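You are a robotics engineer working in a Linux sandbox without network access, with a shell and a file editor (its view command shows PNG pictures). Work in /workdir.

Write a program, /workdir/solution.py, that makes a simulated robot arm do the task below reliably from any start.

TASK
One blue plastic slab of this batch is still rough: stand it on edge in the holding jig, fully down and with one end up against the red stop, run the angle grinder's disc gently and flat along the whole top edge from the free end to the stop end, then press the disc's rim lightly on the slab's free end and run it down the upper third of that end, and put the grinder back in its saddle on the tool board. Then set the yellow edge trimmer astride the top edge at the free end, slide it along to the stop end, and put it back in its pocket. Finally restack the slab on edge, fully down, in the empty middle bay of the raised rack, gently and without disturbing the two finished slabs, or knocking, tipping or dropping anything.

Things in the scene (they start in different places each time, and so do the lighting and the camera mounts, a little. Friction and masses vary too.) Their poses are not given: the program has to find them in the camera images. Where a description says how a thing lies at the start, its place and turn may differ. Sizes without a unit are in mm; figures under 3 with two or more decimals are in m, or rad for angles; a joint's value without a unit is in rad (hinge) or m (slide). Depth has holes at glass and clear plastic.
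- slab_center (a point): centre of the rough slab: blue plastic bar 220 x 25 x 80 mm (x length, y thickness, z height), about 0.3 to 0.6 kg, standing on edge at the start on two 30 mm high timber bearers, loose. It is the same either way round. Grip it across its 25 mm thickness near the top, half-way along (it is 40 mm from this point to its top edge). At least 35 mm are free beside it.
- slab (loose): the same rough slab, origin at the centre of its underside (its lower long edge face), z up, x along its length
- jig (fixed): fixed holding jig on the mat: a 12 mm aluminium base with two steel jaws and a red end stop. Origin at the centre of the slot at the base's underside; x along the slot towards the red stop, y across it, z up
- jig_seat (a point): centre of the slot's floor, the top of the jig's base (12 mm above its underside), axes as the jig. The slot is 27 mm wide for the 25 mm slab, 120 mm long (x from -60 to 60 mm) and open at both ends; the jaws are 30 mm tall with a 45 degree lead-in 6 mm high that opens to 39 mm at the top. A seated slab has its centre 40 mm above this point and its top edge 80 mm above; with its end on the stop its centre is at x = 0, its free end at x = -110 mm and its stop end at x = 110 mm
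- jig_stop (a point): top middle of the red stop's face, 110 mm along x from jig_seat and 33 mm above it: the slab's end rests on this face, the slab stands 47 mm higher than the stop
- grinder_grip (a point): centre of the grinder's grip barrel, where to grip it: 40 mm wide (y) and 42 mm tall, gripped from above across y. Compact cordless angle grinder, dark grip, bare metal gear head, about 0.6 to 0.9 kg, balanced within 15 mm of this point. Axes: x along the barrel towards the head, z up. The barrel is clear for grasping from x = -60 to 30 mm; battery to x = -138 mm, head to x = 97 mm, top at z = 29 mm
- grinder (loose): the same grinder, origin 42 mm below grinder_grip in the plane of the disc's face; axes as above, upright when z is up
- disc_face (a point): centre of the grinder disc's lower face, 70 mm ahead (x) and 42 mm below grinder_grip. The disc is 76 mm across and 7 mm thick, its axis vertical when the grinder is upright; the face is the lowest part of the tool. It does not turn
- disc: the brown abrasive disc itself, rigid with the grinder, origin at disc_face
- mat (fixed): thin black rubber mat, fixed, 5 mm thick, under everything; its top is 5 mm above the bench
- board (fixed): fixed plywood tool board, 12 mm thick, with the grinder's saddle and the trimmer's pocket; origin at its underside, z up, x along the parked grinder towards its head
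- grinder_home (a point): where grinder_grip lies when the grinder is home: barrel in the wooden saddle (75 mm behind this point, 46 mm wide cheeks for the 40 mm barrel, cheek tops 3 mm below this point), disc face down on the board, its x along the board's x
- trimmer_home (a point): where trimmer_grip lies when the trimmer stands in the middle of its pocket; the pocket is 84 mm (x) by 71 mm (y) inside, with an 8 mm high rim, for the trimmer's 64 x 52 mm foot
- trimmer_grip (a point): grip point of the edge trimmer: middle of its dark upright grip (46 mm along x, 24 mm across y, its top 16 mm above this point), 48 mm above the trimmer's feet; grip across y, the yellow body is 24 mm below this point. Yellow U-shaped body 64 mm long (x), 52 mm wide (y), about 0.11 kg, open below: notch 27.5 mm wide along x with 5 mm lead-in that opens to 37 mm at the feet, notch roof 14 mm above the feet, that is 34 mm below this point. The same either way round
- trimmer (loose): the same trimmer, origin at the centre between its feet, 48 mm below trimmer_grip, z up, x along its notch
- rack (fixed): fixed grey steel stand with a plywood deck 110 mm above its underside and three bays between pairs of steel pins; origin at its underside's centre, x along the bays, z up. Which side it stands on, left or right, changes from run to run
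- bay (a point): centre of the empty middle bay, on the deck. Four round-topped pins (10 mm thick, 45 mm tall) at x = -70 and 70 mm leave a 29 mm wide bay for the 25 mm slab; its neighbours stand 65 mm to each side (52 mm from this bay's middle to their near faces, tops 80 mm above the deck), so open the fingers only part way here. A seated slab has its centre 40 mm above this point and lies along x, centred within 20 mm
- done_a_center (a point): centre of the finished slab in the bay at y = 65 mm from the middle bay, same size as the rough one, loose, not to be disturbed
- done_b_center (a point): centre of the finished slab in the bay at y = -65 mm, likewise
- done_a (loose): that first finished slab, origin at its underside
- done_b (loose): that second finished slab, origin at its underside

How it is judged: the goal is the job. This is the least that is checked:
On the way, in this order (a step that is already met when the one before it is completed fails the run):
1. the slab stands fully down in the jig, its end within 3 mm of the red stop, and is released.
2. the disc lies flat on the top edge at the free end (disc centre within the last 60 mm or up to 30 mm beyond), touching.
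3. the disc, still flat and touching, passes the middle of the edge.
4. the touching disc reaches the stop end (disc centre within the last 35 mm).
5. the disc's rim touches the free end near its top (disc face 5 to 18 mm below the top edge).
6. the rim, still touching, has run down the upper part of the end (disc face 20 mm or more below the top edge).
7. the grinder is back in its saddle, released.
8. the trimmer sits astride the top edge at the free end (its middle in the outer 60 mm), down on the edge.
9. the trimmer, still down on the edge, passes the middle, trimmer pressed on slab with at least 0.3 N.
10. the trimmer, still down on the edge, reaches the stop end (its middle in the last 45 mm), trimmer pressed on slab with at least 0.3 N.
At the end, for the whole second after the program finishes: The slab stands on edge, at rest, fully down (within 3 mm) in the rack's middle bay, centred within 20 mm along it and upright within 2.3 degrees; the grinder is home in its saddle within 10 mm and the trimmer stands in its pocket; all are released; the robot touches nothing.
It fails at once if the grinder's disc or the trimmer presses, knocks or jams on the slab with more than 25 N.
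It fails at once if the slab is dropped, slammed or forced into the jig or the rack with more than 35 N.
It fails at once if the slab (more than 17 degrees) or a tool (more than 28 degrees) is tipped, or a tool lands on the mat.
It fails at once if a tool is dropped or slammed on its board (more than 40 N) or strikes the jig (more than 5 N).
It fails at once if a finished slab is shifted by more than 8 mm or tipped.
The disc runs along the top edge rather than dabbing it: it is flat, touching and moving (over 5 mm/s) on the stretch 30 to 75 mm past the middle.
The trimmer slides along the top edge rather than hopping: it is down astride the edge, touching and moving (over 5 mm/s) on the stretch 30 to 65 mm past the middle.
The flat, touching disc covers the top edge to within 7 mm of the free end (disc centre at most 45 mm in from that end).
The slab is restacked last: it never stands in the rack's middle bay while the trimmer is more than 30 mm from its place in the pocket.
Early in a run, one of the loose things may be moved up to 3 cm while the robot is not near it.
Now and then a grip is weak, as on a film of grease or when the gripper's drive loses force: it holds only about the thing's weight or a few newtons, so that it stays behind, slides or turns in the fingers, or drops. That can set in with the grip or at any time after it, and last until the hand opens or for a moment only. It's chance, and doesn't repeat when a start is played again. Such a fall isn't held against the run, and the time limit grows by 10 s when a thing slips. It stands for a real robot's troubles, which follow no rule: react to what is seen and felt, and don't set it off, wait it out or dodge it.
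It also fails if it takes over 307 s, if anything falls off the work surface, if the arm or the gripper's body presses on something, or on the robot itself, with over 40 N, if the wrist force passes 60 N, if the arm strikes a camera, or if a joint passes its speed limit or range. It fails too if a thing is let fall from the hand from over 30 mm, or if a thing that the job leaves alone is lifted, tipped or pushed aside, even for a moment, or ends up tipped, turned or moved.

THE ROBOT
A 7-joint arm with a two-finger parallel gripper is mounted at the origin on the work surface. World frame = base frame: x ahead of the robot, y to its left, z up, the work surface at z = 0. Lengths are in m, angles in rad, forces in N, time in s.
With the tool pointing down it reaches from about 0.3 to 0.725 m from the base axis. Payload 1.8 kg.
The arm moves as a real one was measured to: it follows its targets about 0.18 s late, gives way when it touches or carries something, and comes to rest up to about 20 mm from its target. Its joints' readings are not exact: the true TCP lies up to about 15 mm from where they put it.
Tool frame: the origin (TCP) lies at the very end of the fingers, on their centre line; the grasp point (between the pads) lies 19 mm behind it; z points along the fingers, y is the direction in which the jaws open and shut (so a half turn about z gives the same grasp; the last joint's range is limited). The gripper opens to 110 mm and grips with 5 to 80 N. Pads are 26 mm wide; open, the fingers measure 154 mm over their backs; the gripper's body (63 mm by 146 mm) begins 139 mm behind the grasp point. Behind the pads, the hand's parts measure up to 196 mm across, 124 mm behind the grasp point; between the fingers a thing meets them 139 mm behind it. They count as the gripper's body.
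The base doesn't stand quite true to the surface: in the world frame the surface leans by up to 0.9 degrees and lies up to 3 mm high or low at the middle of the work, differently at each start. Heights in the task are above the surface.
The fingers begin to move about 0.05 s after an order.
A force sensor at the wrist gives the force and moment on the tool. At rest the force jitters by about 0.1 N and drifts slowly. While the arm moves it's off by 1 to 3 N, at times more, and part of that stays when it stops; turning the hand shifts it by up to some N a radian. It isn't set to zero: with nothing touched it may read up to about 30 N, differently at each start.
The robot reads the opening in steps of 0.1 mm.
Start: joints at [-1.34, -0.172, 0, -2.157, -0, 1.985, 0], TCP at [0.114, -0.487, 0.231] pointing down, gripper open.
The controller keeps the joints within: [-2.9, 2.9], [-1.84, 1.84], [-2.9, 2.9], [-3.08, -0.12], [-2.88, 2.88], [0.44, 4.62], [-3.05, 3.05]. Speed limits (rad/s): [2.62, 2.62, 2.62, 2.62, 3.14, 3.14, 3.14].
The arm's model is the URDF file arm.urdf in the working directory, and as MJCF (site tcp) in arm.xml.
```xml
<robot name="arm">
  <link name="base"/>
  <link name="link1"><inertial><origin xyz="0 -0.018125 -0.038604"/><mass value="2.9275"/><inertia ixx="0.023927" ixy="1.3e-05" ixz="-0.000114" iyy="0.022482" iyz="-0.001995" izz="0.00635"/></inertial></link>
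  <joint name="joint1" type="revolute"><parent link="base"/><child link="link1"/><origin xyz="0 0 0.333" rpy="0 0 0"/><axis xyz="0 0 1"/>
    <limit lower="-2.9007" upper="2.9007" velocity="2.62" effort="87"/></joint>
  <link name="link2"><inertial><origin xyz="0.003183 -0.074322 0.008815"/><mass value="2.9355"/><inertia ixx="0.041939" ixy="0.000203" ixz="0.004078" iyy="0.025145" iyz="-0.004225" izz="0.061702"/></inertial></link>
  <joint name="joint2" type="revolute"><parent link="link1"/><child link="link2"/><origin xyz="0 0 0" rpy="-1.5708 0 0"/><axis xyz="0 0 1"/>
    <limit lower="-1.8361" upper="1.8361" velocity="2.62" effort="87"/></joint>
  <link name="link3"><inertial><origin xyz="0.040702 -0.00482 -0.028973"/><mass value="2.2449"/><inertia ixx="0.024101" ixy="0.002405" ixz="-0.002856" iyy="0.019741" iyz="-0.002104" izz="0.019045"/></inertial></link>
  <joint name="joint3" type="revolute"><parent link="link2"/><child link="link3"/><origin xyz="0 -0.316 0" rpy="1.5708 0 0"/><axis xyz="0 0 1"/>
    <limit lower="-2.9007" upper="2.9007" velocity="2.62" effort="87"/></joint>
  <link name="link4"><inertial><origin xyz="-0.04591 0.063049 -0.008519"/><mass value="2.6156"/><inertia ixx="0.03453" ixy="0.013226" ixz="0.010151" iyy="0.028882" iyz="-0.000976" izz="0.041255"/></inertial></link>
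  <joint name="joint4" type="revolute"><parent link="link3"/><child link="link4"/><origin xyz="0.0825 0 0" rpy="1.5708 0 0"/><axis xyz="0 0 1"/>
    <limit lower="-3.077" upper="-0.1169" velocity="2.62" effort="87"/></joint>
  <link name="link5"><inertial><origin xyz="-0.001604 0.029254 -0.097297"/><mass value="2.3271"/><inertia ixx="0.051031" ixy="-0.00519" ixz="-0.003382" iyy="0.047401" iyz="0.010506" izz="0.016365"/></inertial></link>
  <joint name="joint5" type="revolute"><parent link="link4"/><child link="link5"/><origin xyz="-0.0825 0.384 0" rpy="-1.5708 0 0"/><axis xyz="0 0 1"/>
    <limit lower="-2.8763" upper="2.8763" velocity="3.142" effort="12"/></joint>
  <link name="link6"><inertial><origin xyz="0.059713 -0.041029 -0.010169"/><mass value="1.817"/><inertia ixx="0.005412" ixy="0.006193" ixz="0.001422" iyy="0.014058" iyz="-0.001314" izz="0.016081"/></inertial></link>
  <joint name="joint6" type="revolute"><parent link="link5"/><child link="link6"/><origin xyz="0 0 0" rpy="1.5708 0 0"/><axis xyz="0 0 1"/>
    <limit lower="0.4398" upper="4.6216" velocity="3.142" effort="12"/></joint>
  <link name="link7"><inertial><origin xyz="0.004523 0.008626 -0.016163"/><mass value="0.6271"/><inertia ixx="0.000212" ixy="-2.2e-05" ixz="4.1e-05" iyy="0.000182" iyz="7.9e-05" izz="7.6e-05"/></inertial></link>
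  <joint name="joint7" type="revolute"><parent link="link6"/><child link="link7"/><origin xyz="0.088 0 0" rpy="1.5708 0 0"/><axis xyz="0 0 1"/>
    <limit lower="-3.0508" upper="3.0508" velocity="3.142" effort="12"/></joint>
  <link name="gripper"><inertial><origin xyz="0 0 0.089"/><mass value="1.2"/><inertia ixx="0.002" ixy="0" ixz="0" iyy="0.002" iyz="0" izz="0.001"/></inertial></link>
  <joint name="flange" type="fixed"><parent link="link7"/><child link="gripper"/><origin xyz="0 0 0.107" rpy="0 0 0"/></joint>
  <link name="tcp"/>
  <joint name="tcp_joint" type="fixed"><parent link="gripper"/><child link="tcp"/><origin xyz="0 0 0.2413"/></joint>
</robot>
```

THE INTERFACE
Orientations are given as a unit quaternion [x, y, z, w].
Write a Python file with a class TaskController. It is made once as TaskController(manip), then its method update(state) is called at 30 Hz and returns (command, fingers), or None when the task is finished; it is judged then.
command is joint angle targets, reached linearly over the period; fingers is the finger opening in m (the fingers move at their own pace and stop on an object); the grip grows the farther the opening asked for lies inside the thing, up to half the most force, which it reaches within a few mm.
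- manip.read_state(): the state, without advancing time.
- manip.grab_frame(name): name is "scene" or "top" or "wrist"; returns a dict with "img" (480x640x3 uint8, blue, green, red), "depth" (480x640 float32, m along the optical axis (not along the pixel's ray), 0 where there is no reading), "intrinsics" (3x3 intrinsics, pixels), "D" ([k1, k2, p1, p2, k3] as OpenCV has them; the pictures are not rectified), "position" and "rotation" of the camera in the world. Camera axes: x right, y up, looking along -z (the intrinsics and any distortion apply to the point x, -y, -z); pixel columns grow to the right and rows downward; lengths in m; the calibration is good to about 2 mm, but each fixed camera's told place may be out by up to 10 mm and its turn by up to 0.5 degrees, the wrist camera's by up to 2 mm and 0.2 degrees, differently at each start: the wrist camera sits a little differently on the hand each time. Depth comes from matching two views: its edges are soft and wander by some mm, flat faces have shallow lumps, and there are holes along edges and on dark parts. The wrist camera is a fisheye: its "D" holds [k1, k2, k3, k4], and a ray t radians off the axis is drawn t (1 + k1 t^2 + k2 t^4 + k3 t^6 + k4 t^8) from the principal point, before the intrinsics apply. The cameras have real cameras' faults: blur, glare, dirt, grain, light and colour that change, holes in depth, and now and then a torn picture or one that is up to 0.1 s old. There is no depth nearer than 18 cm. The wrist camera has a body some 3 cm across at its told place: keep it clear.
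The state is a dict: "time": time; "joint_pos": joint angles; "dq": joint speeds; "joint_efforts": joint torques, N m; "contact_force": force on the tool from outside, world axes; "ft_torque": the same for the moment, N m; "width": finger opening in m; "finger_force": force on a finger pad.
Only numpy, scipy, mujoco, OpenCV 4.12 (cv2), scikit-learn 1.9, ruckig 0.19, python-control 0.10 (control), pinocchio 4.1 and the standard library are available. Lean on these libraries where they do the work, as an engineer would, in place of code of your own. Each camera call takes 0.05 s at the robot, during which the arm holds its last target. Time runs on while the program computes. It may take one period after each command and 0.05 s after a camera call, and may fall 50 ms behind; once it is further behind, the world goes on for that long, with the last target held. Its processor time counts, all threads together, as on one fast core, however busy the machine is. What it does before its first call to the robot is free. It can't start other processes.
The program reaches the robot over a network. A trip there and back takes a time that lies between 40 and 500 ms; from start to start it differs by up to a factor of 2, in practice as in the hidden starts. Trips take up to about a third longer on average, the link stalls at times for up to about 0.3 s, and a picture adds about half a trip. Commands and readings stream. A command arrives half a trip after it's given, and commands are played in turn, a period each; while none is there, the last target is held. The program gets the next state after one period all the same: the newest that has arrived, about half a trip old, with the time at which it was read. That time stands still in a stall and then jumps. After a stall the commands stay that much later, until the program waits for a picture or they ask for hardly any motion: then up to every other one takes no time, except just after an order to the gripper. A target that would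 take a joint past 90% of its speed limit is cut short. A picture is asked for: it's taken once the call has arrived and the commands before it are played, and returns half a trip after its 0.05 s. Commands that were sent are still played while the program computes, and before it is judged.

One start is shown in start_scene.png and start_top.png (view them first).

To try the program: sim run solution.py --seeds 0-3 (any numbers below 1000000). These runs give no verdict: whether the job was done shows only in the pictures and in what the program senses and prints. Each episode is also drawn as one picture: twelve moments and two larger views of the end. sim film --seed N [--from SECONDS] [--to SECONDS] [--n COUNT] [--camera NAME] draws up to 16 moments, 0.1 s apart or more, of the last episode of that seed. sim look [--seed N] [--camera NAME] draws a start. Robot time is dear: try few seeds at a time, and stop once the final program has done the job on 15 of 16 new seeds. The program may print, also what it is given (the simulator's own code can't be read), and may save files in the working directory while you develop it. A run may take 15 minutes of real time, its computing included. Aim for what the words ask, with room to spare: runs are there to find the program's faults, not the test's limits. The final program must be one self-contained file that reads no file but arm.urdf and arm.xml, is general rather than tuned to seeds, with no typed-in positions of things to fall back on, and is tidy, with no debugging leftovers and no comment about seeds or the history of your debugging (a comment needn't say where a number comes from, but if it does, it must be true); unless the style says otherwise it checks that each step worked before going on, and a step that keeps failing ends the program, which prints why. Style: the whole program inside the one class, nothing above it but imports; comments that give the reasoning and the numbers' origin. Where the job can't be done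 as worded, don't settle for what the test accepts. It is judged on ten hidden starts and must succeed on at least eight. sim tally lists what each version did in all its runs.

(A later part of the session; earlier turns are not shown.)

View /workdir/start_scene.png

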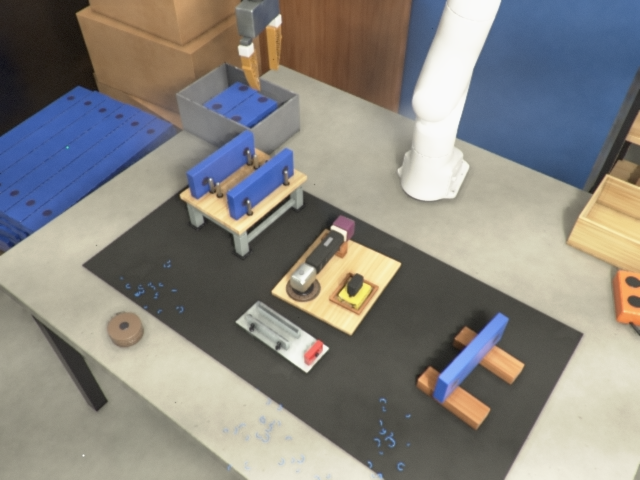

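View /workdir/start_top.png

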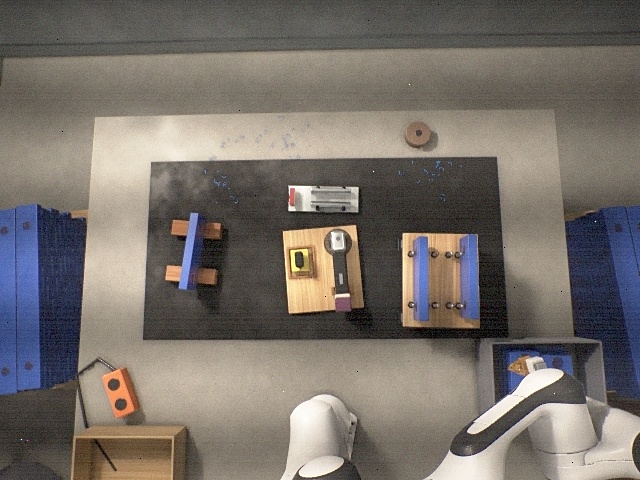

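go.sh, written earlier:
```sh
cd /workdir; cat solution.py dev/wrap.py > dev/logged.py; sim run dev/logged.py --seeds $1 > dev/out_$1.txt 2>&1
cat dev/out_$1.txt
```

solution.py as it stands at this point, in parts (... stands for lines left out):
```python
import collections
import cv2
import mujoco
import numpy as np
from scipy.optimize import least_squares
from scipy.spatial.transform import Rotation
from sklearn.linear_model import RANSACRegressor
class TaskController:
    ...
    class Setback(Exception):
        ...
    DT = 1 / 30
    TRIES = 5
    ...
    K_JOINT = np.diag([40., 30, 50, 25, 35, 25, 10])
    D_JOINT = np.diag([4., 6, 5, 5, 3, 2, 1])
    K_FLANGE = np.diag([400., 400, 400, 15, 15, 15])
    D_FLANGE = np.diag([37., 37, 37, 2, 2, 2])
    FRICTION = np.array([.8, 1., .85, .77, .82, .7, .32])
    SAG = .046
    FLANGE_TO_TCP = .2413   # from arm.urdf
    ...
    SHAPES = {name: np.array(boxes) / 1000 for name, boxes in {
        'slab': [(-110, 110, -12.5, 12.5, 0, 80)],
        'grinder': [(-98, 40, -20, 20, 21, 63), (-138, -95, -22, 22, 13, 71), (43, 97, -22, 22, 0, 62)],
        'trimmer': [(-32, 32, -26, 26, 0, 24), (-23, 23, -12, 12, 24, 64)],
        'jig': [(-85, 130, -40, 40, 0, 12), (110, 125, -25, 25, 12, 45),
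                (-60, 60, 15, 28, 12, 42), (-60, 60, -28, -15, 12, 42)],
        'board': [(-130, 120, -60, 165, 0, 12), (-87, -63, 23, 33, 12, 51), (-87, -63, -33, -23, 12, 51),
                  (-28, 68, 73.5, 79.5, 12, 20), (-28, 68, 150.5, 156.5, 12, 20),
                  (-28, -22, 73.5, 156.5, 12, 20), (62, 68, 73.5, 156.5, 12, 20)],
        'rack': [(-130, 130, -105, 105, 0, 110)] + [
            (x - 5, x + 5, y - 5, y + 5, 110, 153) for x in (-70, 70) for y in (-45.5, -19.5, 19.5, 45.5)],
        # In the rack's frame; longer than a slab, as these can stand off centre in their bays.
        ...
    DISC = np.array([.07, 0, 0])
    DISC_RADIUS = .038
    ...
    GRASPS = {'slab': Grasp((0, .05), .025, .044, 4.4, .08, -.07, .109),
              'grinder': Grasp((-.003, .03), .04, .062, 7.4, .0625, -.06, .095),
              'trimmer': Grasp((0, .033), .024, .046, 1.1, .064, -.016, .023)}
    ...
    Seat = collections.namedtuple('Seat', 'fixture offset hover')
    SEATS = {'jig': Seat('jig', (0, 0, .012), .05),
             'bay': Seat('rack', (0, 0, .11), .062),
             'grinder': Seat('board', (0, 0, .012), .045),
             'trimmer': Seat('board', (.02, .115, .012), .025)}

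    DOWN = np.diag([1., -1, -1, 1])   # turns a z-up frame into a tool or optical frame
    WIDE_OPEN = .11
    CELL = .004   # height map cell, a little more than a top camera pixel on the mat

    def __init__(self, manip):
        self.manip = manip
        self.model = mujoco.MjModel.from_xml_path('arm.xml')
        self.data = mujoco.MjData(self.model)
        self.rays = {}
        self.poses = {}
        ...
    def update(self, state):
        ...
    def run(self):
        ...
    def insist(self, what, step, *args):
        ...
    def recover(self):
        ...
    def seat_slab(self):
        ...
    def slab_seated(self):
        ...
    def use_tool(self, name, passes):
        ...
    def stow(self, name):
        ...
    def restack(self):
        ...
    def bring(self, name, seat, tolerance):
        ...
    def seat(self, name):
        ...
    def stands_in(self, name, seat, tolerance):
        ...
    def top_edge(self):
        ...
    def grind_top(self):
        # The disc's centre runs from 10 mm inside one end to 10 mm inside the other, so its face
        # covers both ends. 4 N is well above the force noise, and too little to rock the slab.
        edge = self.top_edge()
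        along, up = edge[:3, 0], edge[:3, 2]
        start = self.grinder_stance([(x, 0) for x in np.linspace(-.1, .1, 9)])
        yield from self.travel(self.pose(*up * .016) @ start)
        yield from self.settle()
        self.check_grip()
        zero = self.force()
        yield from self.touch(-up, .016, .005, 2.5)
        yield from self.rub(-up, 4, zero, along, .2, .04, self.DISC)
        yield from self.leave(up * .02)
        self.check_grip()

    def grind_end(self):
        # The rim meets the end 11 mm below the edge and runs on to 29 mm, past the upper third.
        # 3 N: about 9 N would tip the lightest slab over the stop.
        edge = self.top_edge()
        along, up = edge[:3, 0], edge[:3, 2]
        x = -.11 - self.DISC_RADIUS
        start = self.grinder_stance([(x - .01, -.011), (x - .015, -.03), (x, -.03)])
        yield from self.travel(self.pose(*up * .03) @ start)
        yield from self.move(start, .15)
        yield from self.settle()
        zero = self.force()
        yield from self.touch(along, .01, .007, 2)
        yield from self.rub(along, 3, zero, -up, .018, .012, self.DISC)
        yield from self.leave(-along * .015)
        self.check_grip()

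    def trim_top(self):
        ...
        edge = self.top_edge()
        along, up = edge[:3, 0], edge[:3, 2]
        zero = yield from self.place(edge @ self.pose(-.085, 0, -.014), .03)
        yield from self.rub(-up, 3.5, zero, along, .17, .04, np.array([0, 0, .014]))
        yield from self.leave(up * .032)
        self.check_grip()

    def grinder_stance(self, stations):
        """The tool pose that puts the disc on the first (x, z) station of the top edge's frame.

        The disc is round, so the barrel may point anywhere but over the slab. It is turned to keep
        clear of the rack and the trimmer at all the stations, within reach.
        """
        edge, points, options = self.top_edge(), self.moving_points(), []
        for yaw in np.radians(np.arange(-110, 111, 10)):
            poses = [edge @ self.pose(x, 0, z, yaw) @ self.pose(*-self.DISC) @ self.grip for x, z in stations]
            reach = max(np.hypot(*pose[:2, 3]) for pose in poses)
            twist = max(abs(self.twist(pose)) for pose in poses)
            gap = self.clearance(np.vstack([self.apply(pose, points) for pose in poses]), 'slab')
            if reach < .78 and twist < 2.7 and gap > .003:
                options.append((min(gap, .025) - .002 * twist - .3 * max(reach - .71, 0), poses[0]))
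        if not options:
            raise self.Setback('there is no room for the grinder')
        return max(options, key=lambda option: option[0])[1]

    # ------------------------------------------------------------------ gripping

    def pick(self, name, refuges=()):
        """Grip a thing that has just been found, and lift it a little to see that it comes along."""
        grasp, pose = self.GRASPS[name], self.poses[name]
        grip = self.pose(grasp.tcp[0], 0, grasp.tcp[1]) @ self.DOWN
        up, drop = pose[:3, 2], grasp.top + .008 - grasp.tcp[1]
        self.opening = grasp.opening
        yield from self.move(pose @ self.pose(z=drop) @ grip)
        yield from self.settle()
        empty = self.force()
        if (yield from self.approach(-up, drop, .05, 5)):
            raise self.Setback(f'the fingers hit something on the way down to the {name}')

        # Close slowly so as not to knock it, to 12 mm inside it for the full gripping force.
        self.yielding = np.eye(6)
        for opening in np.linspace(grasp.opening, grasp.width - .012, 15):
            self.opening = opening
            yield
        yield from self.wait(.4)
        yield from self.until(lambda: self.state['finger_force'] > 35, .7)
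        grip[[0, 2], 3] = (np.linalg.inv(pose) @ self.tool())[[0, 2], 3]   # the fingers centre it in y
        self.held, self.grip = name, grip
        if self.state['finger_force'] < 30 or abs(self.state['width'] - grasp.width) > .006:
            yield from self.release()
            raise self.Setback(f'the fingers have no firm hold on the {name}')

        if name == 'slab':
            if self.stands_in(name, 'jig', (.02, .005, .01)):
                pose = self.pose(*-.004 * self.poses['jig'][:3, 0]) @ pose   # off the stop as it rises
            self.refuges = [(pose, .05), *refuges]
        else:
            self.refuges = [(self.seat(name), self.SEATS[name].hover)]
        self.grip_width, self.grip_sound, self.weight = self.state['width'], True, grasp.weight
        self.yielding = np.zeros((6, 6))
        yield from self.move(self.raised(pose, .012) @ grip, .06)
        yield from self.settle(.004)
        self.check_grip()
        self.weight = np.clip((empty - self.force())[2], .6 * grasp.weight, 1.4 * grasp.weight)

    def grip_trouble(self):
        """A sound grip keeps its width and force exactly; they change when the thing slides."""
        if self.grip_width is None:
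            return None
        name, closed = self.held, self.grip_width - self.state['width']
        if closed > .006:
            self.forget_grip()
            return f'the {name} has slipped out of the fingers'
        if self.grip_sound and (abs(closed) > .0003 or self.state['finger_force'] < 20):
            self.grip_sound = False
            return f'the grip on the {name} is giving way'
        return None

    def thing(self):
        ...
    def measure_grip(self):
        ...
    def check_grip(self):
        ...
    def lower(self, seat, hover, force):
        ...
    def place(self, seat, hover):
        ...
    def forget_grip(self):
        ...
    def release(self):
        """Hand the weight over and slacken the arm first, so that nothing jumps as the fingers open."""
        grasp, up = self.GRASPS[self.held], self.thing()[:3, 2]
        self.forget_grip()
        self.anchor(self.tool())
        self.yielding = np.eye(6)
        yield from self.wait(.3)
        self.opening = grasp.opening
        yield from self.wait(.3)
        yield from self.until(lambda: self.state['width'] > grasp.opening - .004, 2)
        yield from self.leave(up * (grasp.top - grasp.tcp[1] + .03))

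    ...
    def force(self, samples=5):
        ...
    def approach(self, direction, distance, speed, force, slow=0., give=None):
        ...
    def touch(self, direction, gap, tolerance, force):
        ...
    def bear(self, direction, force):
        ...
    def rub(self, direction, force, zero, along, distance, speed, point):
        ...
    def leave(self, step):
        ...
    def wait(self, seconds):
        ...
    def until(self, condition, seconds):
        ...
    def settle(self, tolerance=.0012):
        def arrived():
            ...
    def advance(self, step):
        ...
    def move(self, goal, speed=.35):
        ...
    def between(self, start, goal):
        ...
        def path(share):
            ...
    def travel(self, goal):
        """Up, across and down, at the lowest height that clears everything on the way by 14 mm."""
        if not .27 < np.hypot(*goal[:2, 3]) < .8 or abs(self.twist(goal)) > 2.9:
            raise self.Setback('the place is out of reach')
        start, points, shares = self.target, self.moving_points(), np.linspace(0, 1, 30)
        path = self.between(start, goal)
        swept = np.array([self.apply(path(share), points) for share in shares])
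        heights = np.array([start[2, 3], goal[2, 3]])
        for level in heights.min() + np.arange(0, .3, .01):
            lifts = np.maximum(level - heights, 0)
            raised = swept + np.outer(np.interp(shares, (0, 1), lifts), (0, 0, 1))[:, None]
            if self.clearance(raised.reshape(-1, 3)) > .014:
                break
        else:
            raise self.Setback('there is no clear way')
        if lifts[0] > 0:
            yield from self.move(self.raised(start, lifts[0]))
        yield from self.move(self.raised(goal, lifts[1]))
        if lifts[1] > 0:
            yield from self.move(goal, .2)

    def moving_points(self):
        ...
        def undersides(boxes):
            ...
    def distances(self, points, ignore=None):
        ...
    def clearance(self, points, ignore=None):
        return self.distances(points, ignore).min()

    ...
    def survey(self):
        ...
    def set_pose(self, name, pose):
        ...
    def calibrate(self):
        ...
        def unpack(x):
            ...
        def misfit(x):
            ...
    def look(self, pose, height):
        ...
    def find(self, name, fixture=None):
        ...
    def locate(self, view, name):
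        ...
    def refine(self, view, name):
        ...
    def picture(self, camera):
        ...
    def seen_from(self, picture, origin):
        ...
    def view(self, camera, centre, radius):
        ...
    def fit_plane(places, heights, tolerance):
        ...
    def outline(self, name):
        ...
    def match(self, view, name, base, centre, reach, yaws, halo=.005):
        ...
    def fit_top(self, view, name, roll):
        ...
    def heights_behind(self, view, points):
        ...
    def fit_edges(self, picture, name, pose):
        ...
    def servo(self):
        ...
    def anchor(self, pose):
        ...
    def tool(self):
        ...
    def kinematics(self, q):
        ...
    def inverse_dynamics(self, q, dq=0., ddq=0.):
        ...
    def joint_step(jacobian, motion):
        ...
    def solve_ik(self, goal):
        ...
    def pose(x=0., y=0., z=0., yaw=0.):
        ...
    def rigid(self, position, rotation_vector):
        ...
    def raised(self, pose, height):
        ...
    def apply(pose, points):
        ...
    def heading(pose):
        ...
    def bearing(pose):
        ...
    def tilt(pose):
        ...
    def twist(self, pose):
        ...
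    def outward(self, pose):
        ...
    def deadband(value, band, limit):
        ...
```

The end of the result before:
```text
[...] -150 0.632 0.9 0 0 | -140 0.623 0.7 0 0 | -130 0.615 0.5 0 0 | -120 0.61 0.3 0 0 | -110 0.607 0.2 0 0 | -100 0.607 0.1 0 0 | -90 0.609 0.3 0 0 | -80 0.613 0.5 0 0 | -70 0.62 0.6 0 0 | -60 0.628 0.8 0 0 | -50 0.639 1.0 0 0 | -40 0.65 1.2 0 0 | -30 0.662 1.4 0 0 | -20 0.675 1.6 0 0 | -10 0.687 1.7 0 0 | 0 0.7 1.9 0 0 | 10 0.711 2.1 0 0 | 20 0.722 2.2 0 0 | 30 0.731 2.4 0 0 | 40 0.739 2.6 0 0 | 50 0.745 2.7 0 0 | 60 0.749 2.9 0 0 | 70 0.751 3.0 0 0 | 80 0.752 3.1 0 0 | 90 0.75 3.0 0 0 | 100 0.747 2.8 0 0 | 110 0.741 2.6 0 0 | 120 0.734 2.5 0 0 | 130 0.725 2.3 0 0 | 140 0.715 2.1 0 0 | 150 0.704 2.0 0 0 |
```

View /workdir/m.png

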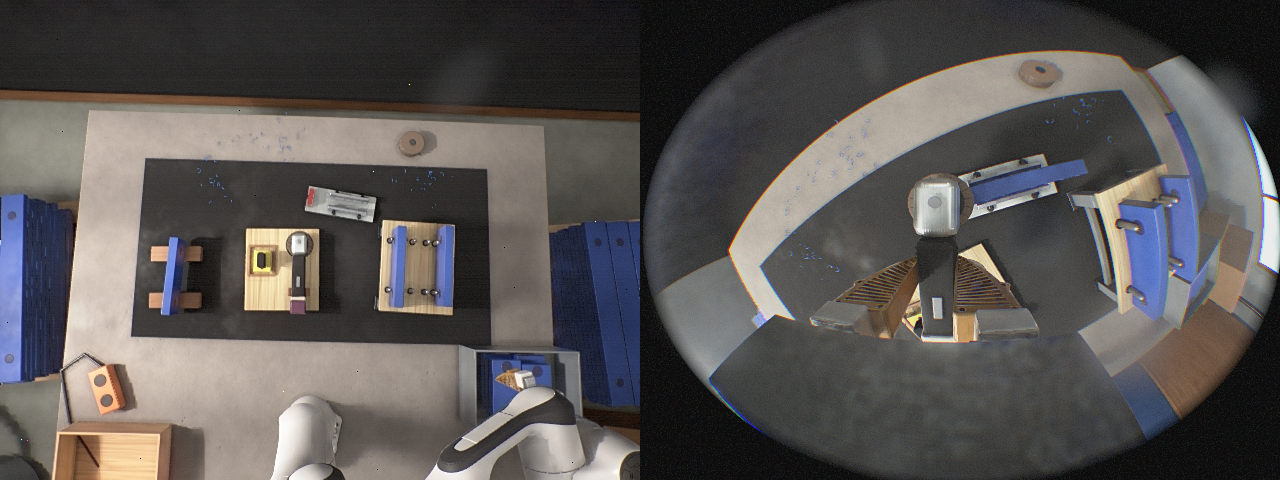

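```bash
cd /workdir; for s in $(seq 100 159); do sim look --seed $s --camera top | awk -v s=$s '{print s,$2}'; done > dev/looks.txt; python - <<'E'
import cv2,numpy as np
o=[]
for l in open('dev/looks.txt'):
    s,f=l.split(); im=cv2.imread(f)[150:350,220:520].copy(); cv2.putText(im,s,(2,14),0,.5,(0,255,255)); o.append(im)
cv2.imwrite('m.png',np.vstack([np.hstack(o[i:i+6]) for i in range(0,60,6)]))
E
```

View /workdir/m.png

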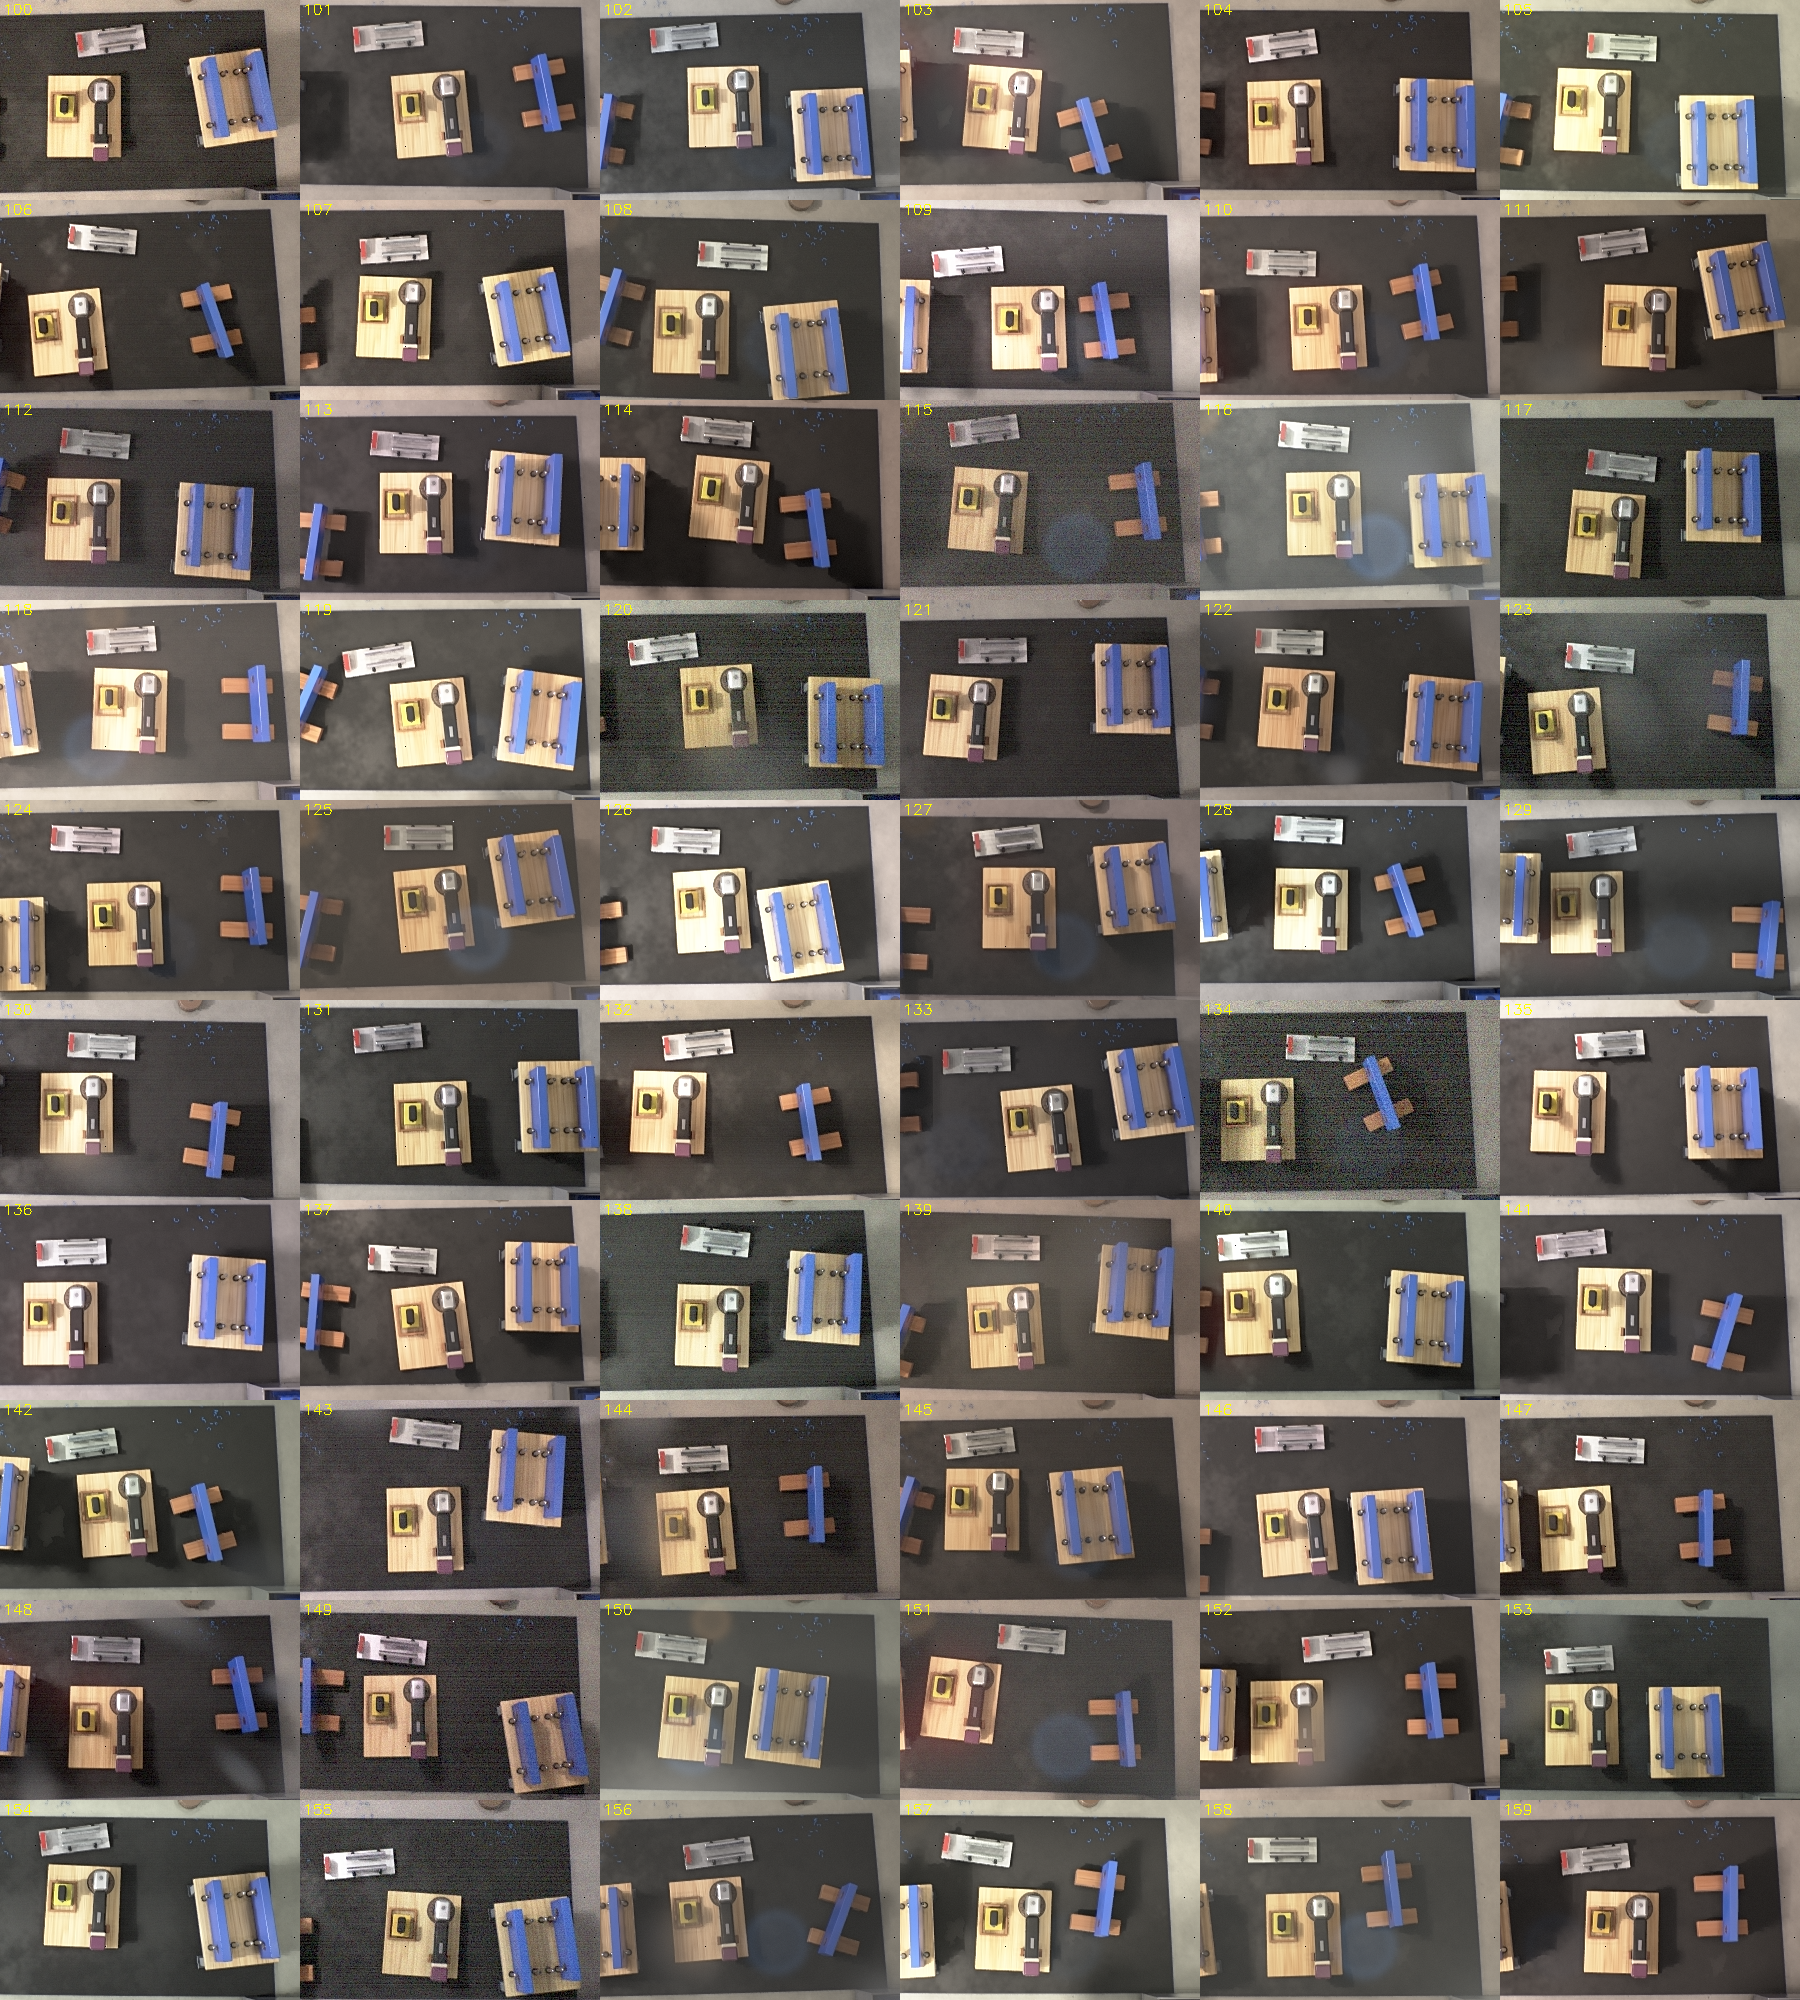

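```bash
cd /workdir; python - <<'E'
exec(open('dev/ed.py').read())
between("    def grinder_stance","    # ------------------------------------------------------------------ gripping",'''    def grinder_stance(self, stations):
        """The tool pose that puts the disc on the first (x, z) station of the top edge's frame.

        The disc is round, so the barrel may point any way: it is turned to keep clear of the rack,
        the trimmer and the slab at all the stations, within reach. Where the rack stands very close,
        the disc also moves aside, but never so far that its centre leaves the slab's thickness.
        """
        edge, points, options = self.top_edge(), self.moving_points(), []
        off_disc = np.linalg.norm((self.apply(self.grip, points) - self.DISC)[:, :2], axis=1) > self.DISC_RADIUS + .002
        for aside in (0, -.006, .006, -.011, .011):
            for yaw in np.radians(np.arange(-180, 180, 10)):
                poses = [edge @ self.pose(x, aside, z, yaw) @ self.pose(*-self.DISC) @ self.grip for x, z in stations]
                reach = max(np.hypot(*pose[:2, 3]) for pose in poses)
                twist = max(abs(self.twist(pose)) for pose in poses)
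                if reach < .78 and twist < 2.7:
                    swept = np.array([self.apply(pose, points) for pose in poses])
                    gap = min(self.clearance(swept[:, off_disc]), self.clearance(swept[:, ~off_disc], 'slab'))
                    merit = min(gap, .025) - .002 * twist - .1 * max(reach - .71, 0) - .3 * abs(aside)
                    if gap > .0025:
                        options.append((merit, gap, poses[0]))
            if any(gap > .015 for _, gap, _ in options):
                break
        if not options:
            raise self.Setback('the rack leaves no room for the grinder')
        return max(options, key=lambda option: option[0])[2]

''')
rep("return self.distances(points, ignore).min()","return self.distances(points.reshape(-1, 3), ignore).min()")
rep("self.clearance(raised.reshape(-1, 3))","self.clearance(raised)")
rep("from 10 mm inside one end to 10 mm inside the other","from 15 mm inside one end to 15 mm inside the other")
rep("np.linspace(-.1, .1, 9)","np.linspace(-.095, .095, 9)"); rep("along, .2, .04, self.DISC","along, .19, .04, self.DISC")
rep("[(x - .01, -.011), (x - .015, -.03), (x, -.03)]","[(x - .007, -.011), (x - .007, -.03), (x, -.03)]")
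rep("self.touch(along, .01, .007, 2)","self.touch(along, .007, .006, 2)")
rep("self.leave(-along * .015)","self.leave(-along * .008)")
rep("zero, -up, .018, .012","zero, -up, .019, .012"); rep("runs on to 29 mm","runs on to about 29 mm")
between("        # Close slowly so","        if name == 'slab':","""        yield from self.close_on(name)
        grip[[0, 2], 3] = (np.linalg.inv(pose) @ self.tool())[[0, 2], 3]   # the fingers centre it in y
        self.held, self.grip = name, grip
""")
rep("""    def grip_trouble(self):""",'''    def close_on(self, name):
        """Close slowly so as not to knock the thing, aiming 12 mm inside it for the full 40 N.
        A grip that falls short of that is let go and taken afresh."""
        grasp = self.GRASPS[name]
        self.yielding = np.eye(6)
        for _ in range(self.TRIES):
            for opening in np.linspace(grasp.opening, grasp.width - .012, 15):
                self.opening = opening
                yield
            yield from self.until(lambda: self.state['finger_force'] > 1, 1)
            yield from self.wait(.35)
            fits = abs(self.state['width'] - grasp.width) < .006
            if fits and self.state['finger_force'] > self.FIRM:
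                return
            yield from self.open_to(grasp.opening)
            if not fits:
                raise self.Setback(f'the fingers did not close on the {name}')
            print(f'{self.state["time"]:.0f} s: weak grip on the {name}, taking it afresh')
        raise self.Setback(f'the fingers get no firm hold on the {name}')

    def open_to(self, opening):
        self.opening = opening
        yield from self.wait(.3)
        yield from self.until(lambda: self.state['width'] > opening - .004, 2)

    def grip_trouble(self):''')
rep("""        self.opening = grasp.opening
        yield from self.wait(.3)
        yield from self.until(lambda: self.state['width'] > grasp.opening - .004, 2)
""","""        yield from self.open_to(grasp.opening)
""")
rep("self.state['finger_force'] < 20","self.state['finger_force'] < self.FIRM")
rep("    WIDE_OPEN = .11\n","    WIDE_OPEN = .11\n    FIRM = 35   # N on a pad; a sound grip reads 40\n")
rep("TRIES = 5","TRIES = 6")
save()
E
rm data/r_1799216*; time bash dev/go.sh 8,125,143,117
```

```text
seed 8: ran (129.96 s, 4.53 s of it while the program computed)
  peaks (forces smoothed over 0.04 s; joint_speed as a share of its limit): {'wrist_N': 10.67, 'joint_speed': 0.54}
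  printed:
    data/r_1799218563988
    The job is done.
seed 125: ran (118.8 s, 4.12 s of it while the program computed)
  peaks (forces smoothed over 0.04 s; joint_speed as a share of its limit): {'wrist_N': 10.83, 'joint_speed': 0.54}
  printed:
    data/r_1799218562343
    The job is done.
seed 143: ran (127.34 s, 5.8 s of it while the program computed)
  peaks (forces smoothed over 0.04 s; joint_speed as a share of its limit): {'wrist_N': 10.36, 'joint_speed': 0.54}
  printed:
    data/r_1799218562378
    55 s, grinding: the rack leaves no room for the grinder
    71 s, grinding: the rack leaves no room for the grinder
    84 s, grinding: the rack leaves no room for the grinder
    96 s, grinding: the rack leaves no room for the grinder
    110 s, grinding: the rack leaves no room for the grinder
    122 s, grinding: the rack leaves no room for the grinder
    Stopped: grinding keeps failing: the rack leaves no room for the grinder.
seed 117: ran (133.06 s, 5.4 s of it while the program computed)
  peaks (forces smoothed over 0.04 s; joint_speed as a share of its limit): {'wrist_N': 8.9, 'joint_speed': 0.54}
  printed:
    data/r_1799218563845
    55 s, grinding: the rack leaves no room for the grinder
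    72 s, grinding: the rack leaves no room for the grinder
    84 s: weak grip on the grinder, taking it afresh
    86 s, grinding: the rack leaves no room for the grinder
    100 s, grinding: the rack leaves no room for the grinder
    115 s, grinding: the rack leaves no room for the grinder
    128 s, grinding: the rack leaves no room for the grinder
    Stopped: grinding keeps failing: the rack leaves no room for the grinder.
seed 8 drawn, picture: /workdir/pics/film_31_8.png
seed 117 drawn, picture: /workdir/pics/film_31_117.png
seed 125 drawn, picture: /workdir/pics/film_31_125.png
seed 143 drawn, picture: /workdir/pics/film_31_143.png
4 run
== data/r_1799218563988
24.2 picked slab 5.1
32.6 lower slab [ 1.3 -0.5  0.7] [-0.7  0.2  3.6]
37.2 stands slab jig True [ 0.7 -0.3  0.3] 0.0
38.1 stands slab jig True [ 0.9 -0.2  0.4] 0.0
45.3 picked grinder 8.0
45.3 stance -140 r 0.626 gap 18.3
56.1 rub grinder [-94.5 -11.3   0.9] [ 94.6 -10.8   0.2] F [2.7 3.3 4.  5. ] tilt 0.1
56.6 stance 10 r 0.719 gap 11.1
67.6 rub grinder [-147.9  -12.1  -11.1] [-147.5  -10.6  -29.2] F [2.2 3.  3.7 4.6] tilt 0.0
76.0 lower grinder [ 0.5 -0.3  1.2] [-1.6  0.1  5.1]
78.6 stands grinder grinder True [ 0.3 -0.5  0.6] 0.0
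81.0 stands slab jig True [ 1.  -0.1  0.3] 0.0
87.9 picked trimmer 1.4
94.1 lower trimmer [ 0.8 -0.4  0.3] [-0.9  0.5  3.9]
99.8 rub trimmer [-84.2  -0.4   0.3] [84.9  0.2  0.2] F [2.2 2.5 3.4 5.5] tilt 0.1
106.0 lower trimmer [ 0.8 -0.5  0.2] [-1.1 -0.6  4. ]
108.5 stands trimmer trimmer True [ 0.7 -0.4  0.1] 0.0
119.3 picked slab 4.6
126.1 lower slab [1.  0.4 0.6] [-0.6  0.5  3.7]
128.5 stands slab bay True [-0.   0.2  0.4] 0.0
== data/r_1799218562343
24.0 picked slab 4.1
30.4 lower slab [0.5 0.1 0.2] [-1.  -0.   3.7]
34.9 stands slab jig True [ 1.  -0.5 -0.2] 0.0
35.9 stands slab jig True [ 0.9 -0.4 -0.1] 0.0
42.8 picked grinder 8.1
42.8 stance -90 r 0.632 gap 46.9
53.2 rub grinder [-94.4  -0.8   0.3] [94.5  0.9 -0.8] F [2.8 3.1 4.1 5. ] tilt 0.0
53.7 stance -110 r 0.656 gap 6.2
60.4 rub grinder [-148.   -11.9  -11.2] [-147.7  -11.7  -29.3] F [2.3 2.7 3.2 4.2] tilt 0.1
66.9 lower grinder [-0.  -0.3  0.5] [-0.7  0.2  3.5]
69.4 stands grinder grinder True [-0.6 -0.9  0.3] 0.0
71.4 stands slab jig True [ 1.1 -0.2 -0.1] 0.0
78.2 picked trimmer 1.0
83.7 lower trimmer [ 0.8 -0.   0.1] [-0.7  0.7  3.8]
89.3 rub trimmer [-84.2  -0.    0.1] [85.   0.9  0.1] F [3.9 2.3 3.5 5.2] tilt 0.1
94.5 lower trimmer [ 0.3 -0.5 -0.2] [-1.8 -0.3  5.8]
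97.0 stands trimmer trimmer True [ 0.4 -0.7 -0.3] 0.0
107.5 picked slab 3.6
114.9 lower slab [ 0.1  0.1 -0.2] [-1.   0.7  3.9]
117.4 stands slab bay True [-1.1 -0.3 -0.3] 0.0
== data/r_1799218562378
25.0 picked slab 4.1
31.3 lower slab [-0.1  0.1  0.1] [-0.8  0.1  3.8]
35.7 stands slab jig True [ 0.4  0.3 -0.2] 0.0
36.7 stands slab jig True [ 2.8  0.2 -0.2] 0.0
43.4 picked grinder 8.2
43.4 stance -90 r 0.64 gap 37.7
54.0 rub grinder [-94.6  -1.    0.5] [94.4  0.2 -0.2] F [3.  2.8 4.  5.1] tilt 0.0
54.6 RECOVER grinder
60.5 lower grinder [0.4 0.  0.5] [-2.8 -0.3  7.7]
64.1 stands slab jig True [-0.1  0.4 -0.2] 0.0
70.7 picked grinder 8.5
70.7 RECOVER grinder
73.6 lower grinder [ 0.4 -0.   0.2] [-2.2  0.7  7.3]
77.2 stands slab jig True [ 0.   0.1 -0.2] 0.0
83.9 picked grinder 8.3
83.9 RECOVER grinder
86.2 lower grinder [ 1.1 -0.4  0.5] [-2.3  0.8  7.7]
89.8 stands slab jig True [ 0.8  0.2 -0.2] 0.0
96.5 picked grinder 8.1
96.5 RECOVER grinder
99.4 lower grinder [ 0.3 -0.2  0.5] [-2.5  0.7  7.3]
103.0 stands slab jig True [ 2.   0.3 -0.2] 0.0
109.7 picked grinder 7.8
109.7 RECOVER grinder
111.9 lower grinder [ 1.3 -0.4  0.3] [-2.3  0.7  7.4]
115.5 stands slab jig True [ 0.6  0.1 -0.2] 0.0
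122.1 picked grinder 8.0
122.1 RECOVER grinder
124.4 lower grinder [ 0.5 -0.3  0.4] [-2.3  0.9  7.4]
== data/r_1799218563845
24.6 picked slab 5.6
30.8 lower slab [-0.1  0.1  0.4] [ 0.1 -0.1  0.7]
35.7 stands slab jig True [ 1.5 -0.1  0.1] 0.0
36.7 stands slab jig True [ 0.6 -0.1  0.2] 0.0
43.8 picked grinder 6.1
43.8 stance -90 r 0.569 gap 32.2
54.4 rub grinder [-95.1  -0.7   0.2] [93.9 -0.1 -0.7] F [2.7 3.2 4.1 5.3] tilt 0.0
55.0 RECOVER grinder
60.9 lower grinder [ 0.1 -0.2  0.6] [-2.8 -0.   7.5]
64.7 stands slab jig True [0.4 0.1 0.1] 0.0
71.5 picked grinder 6.5
71.5 RECOVER grinder
74.3 lower grinder [ 1.3 -0.6  0.5] [-2.6  0.1  7.6]
78.1 stands slab jig True [-0.1  0.   0.1] 0.0
86.1 picked grinder 6.3
86.1 RECOVER grinder
89.7 lower grinder [-0.2 -0.4  0.5] [-2.8  0.2  7.5]
93.4 stands slab jig True [-0.  -0.1  0.1] 0.0
100.5 picked grinder 6.4
100.5 RECOVER grinder
103.5 lower grinder [-0.4 -0.3  2.1] [-2.8  0.5  7.3]
107.3 stands slab jig True [-0.1 -0.1  0.1] 0.0
114.7 picked grinder 6.2
114.7 RECOVER grinder
117.0 lower grinder [ 0.9 -0.4  0.5] [-2.6  0.5  7.3]
120.8 stands slab jig True [ 1.5 -0.1  0.2] 0.0
127.7 picked grinder 6.6
127.7 RECOVER grinder
130.1 lower grinder [ 1.4 -0.5  0.5] [-2.7  0.7  7.4]

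real	3m50.414s
user	0m0.067s
sys	0m0.072s
```

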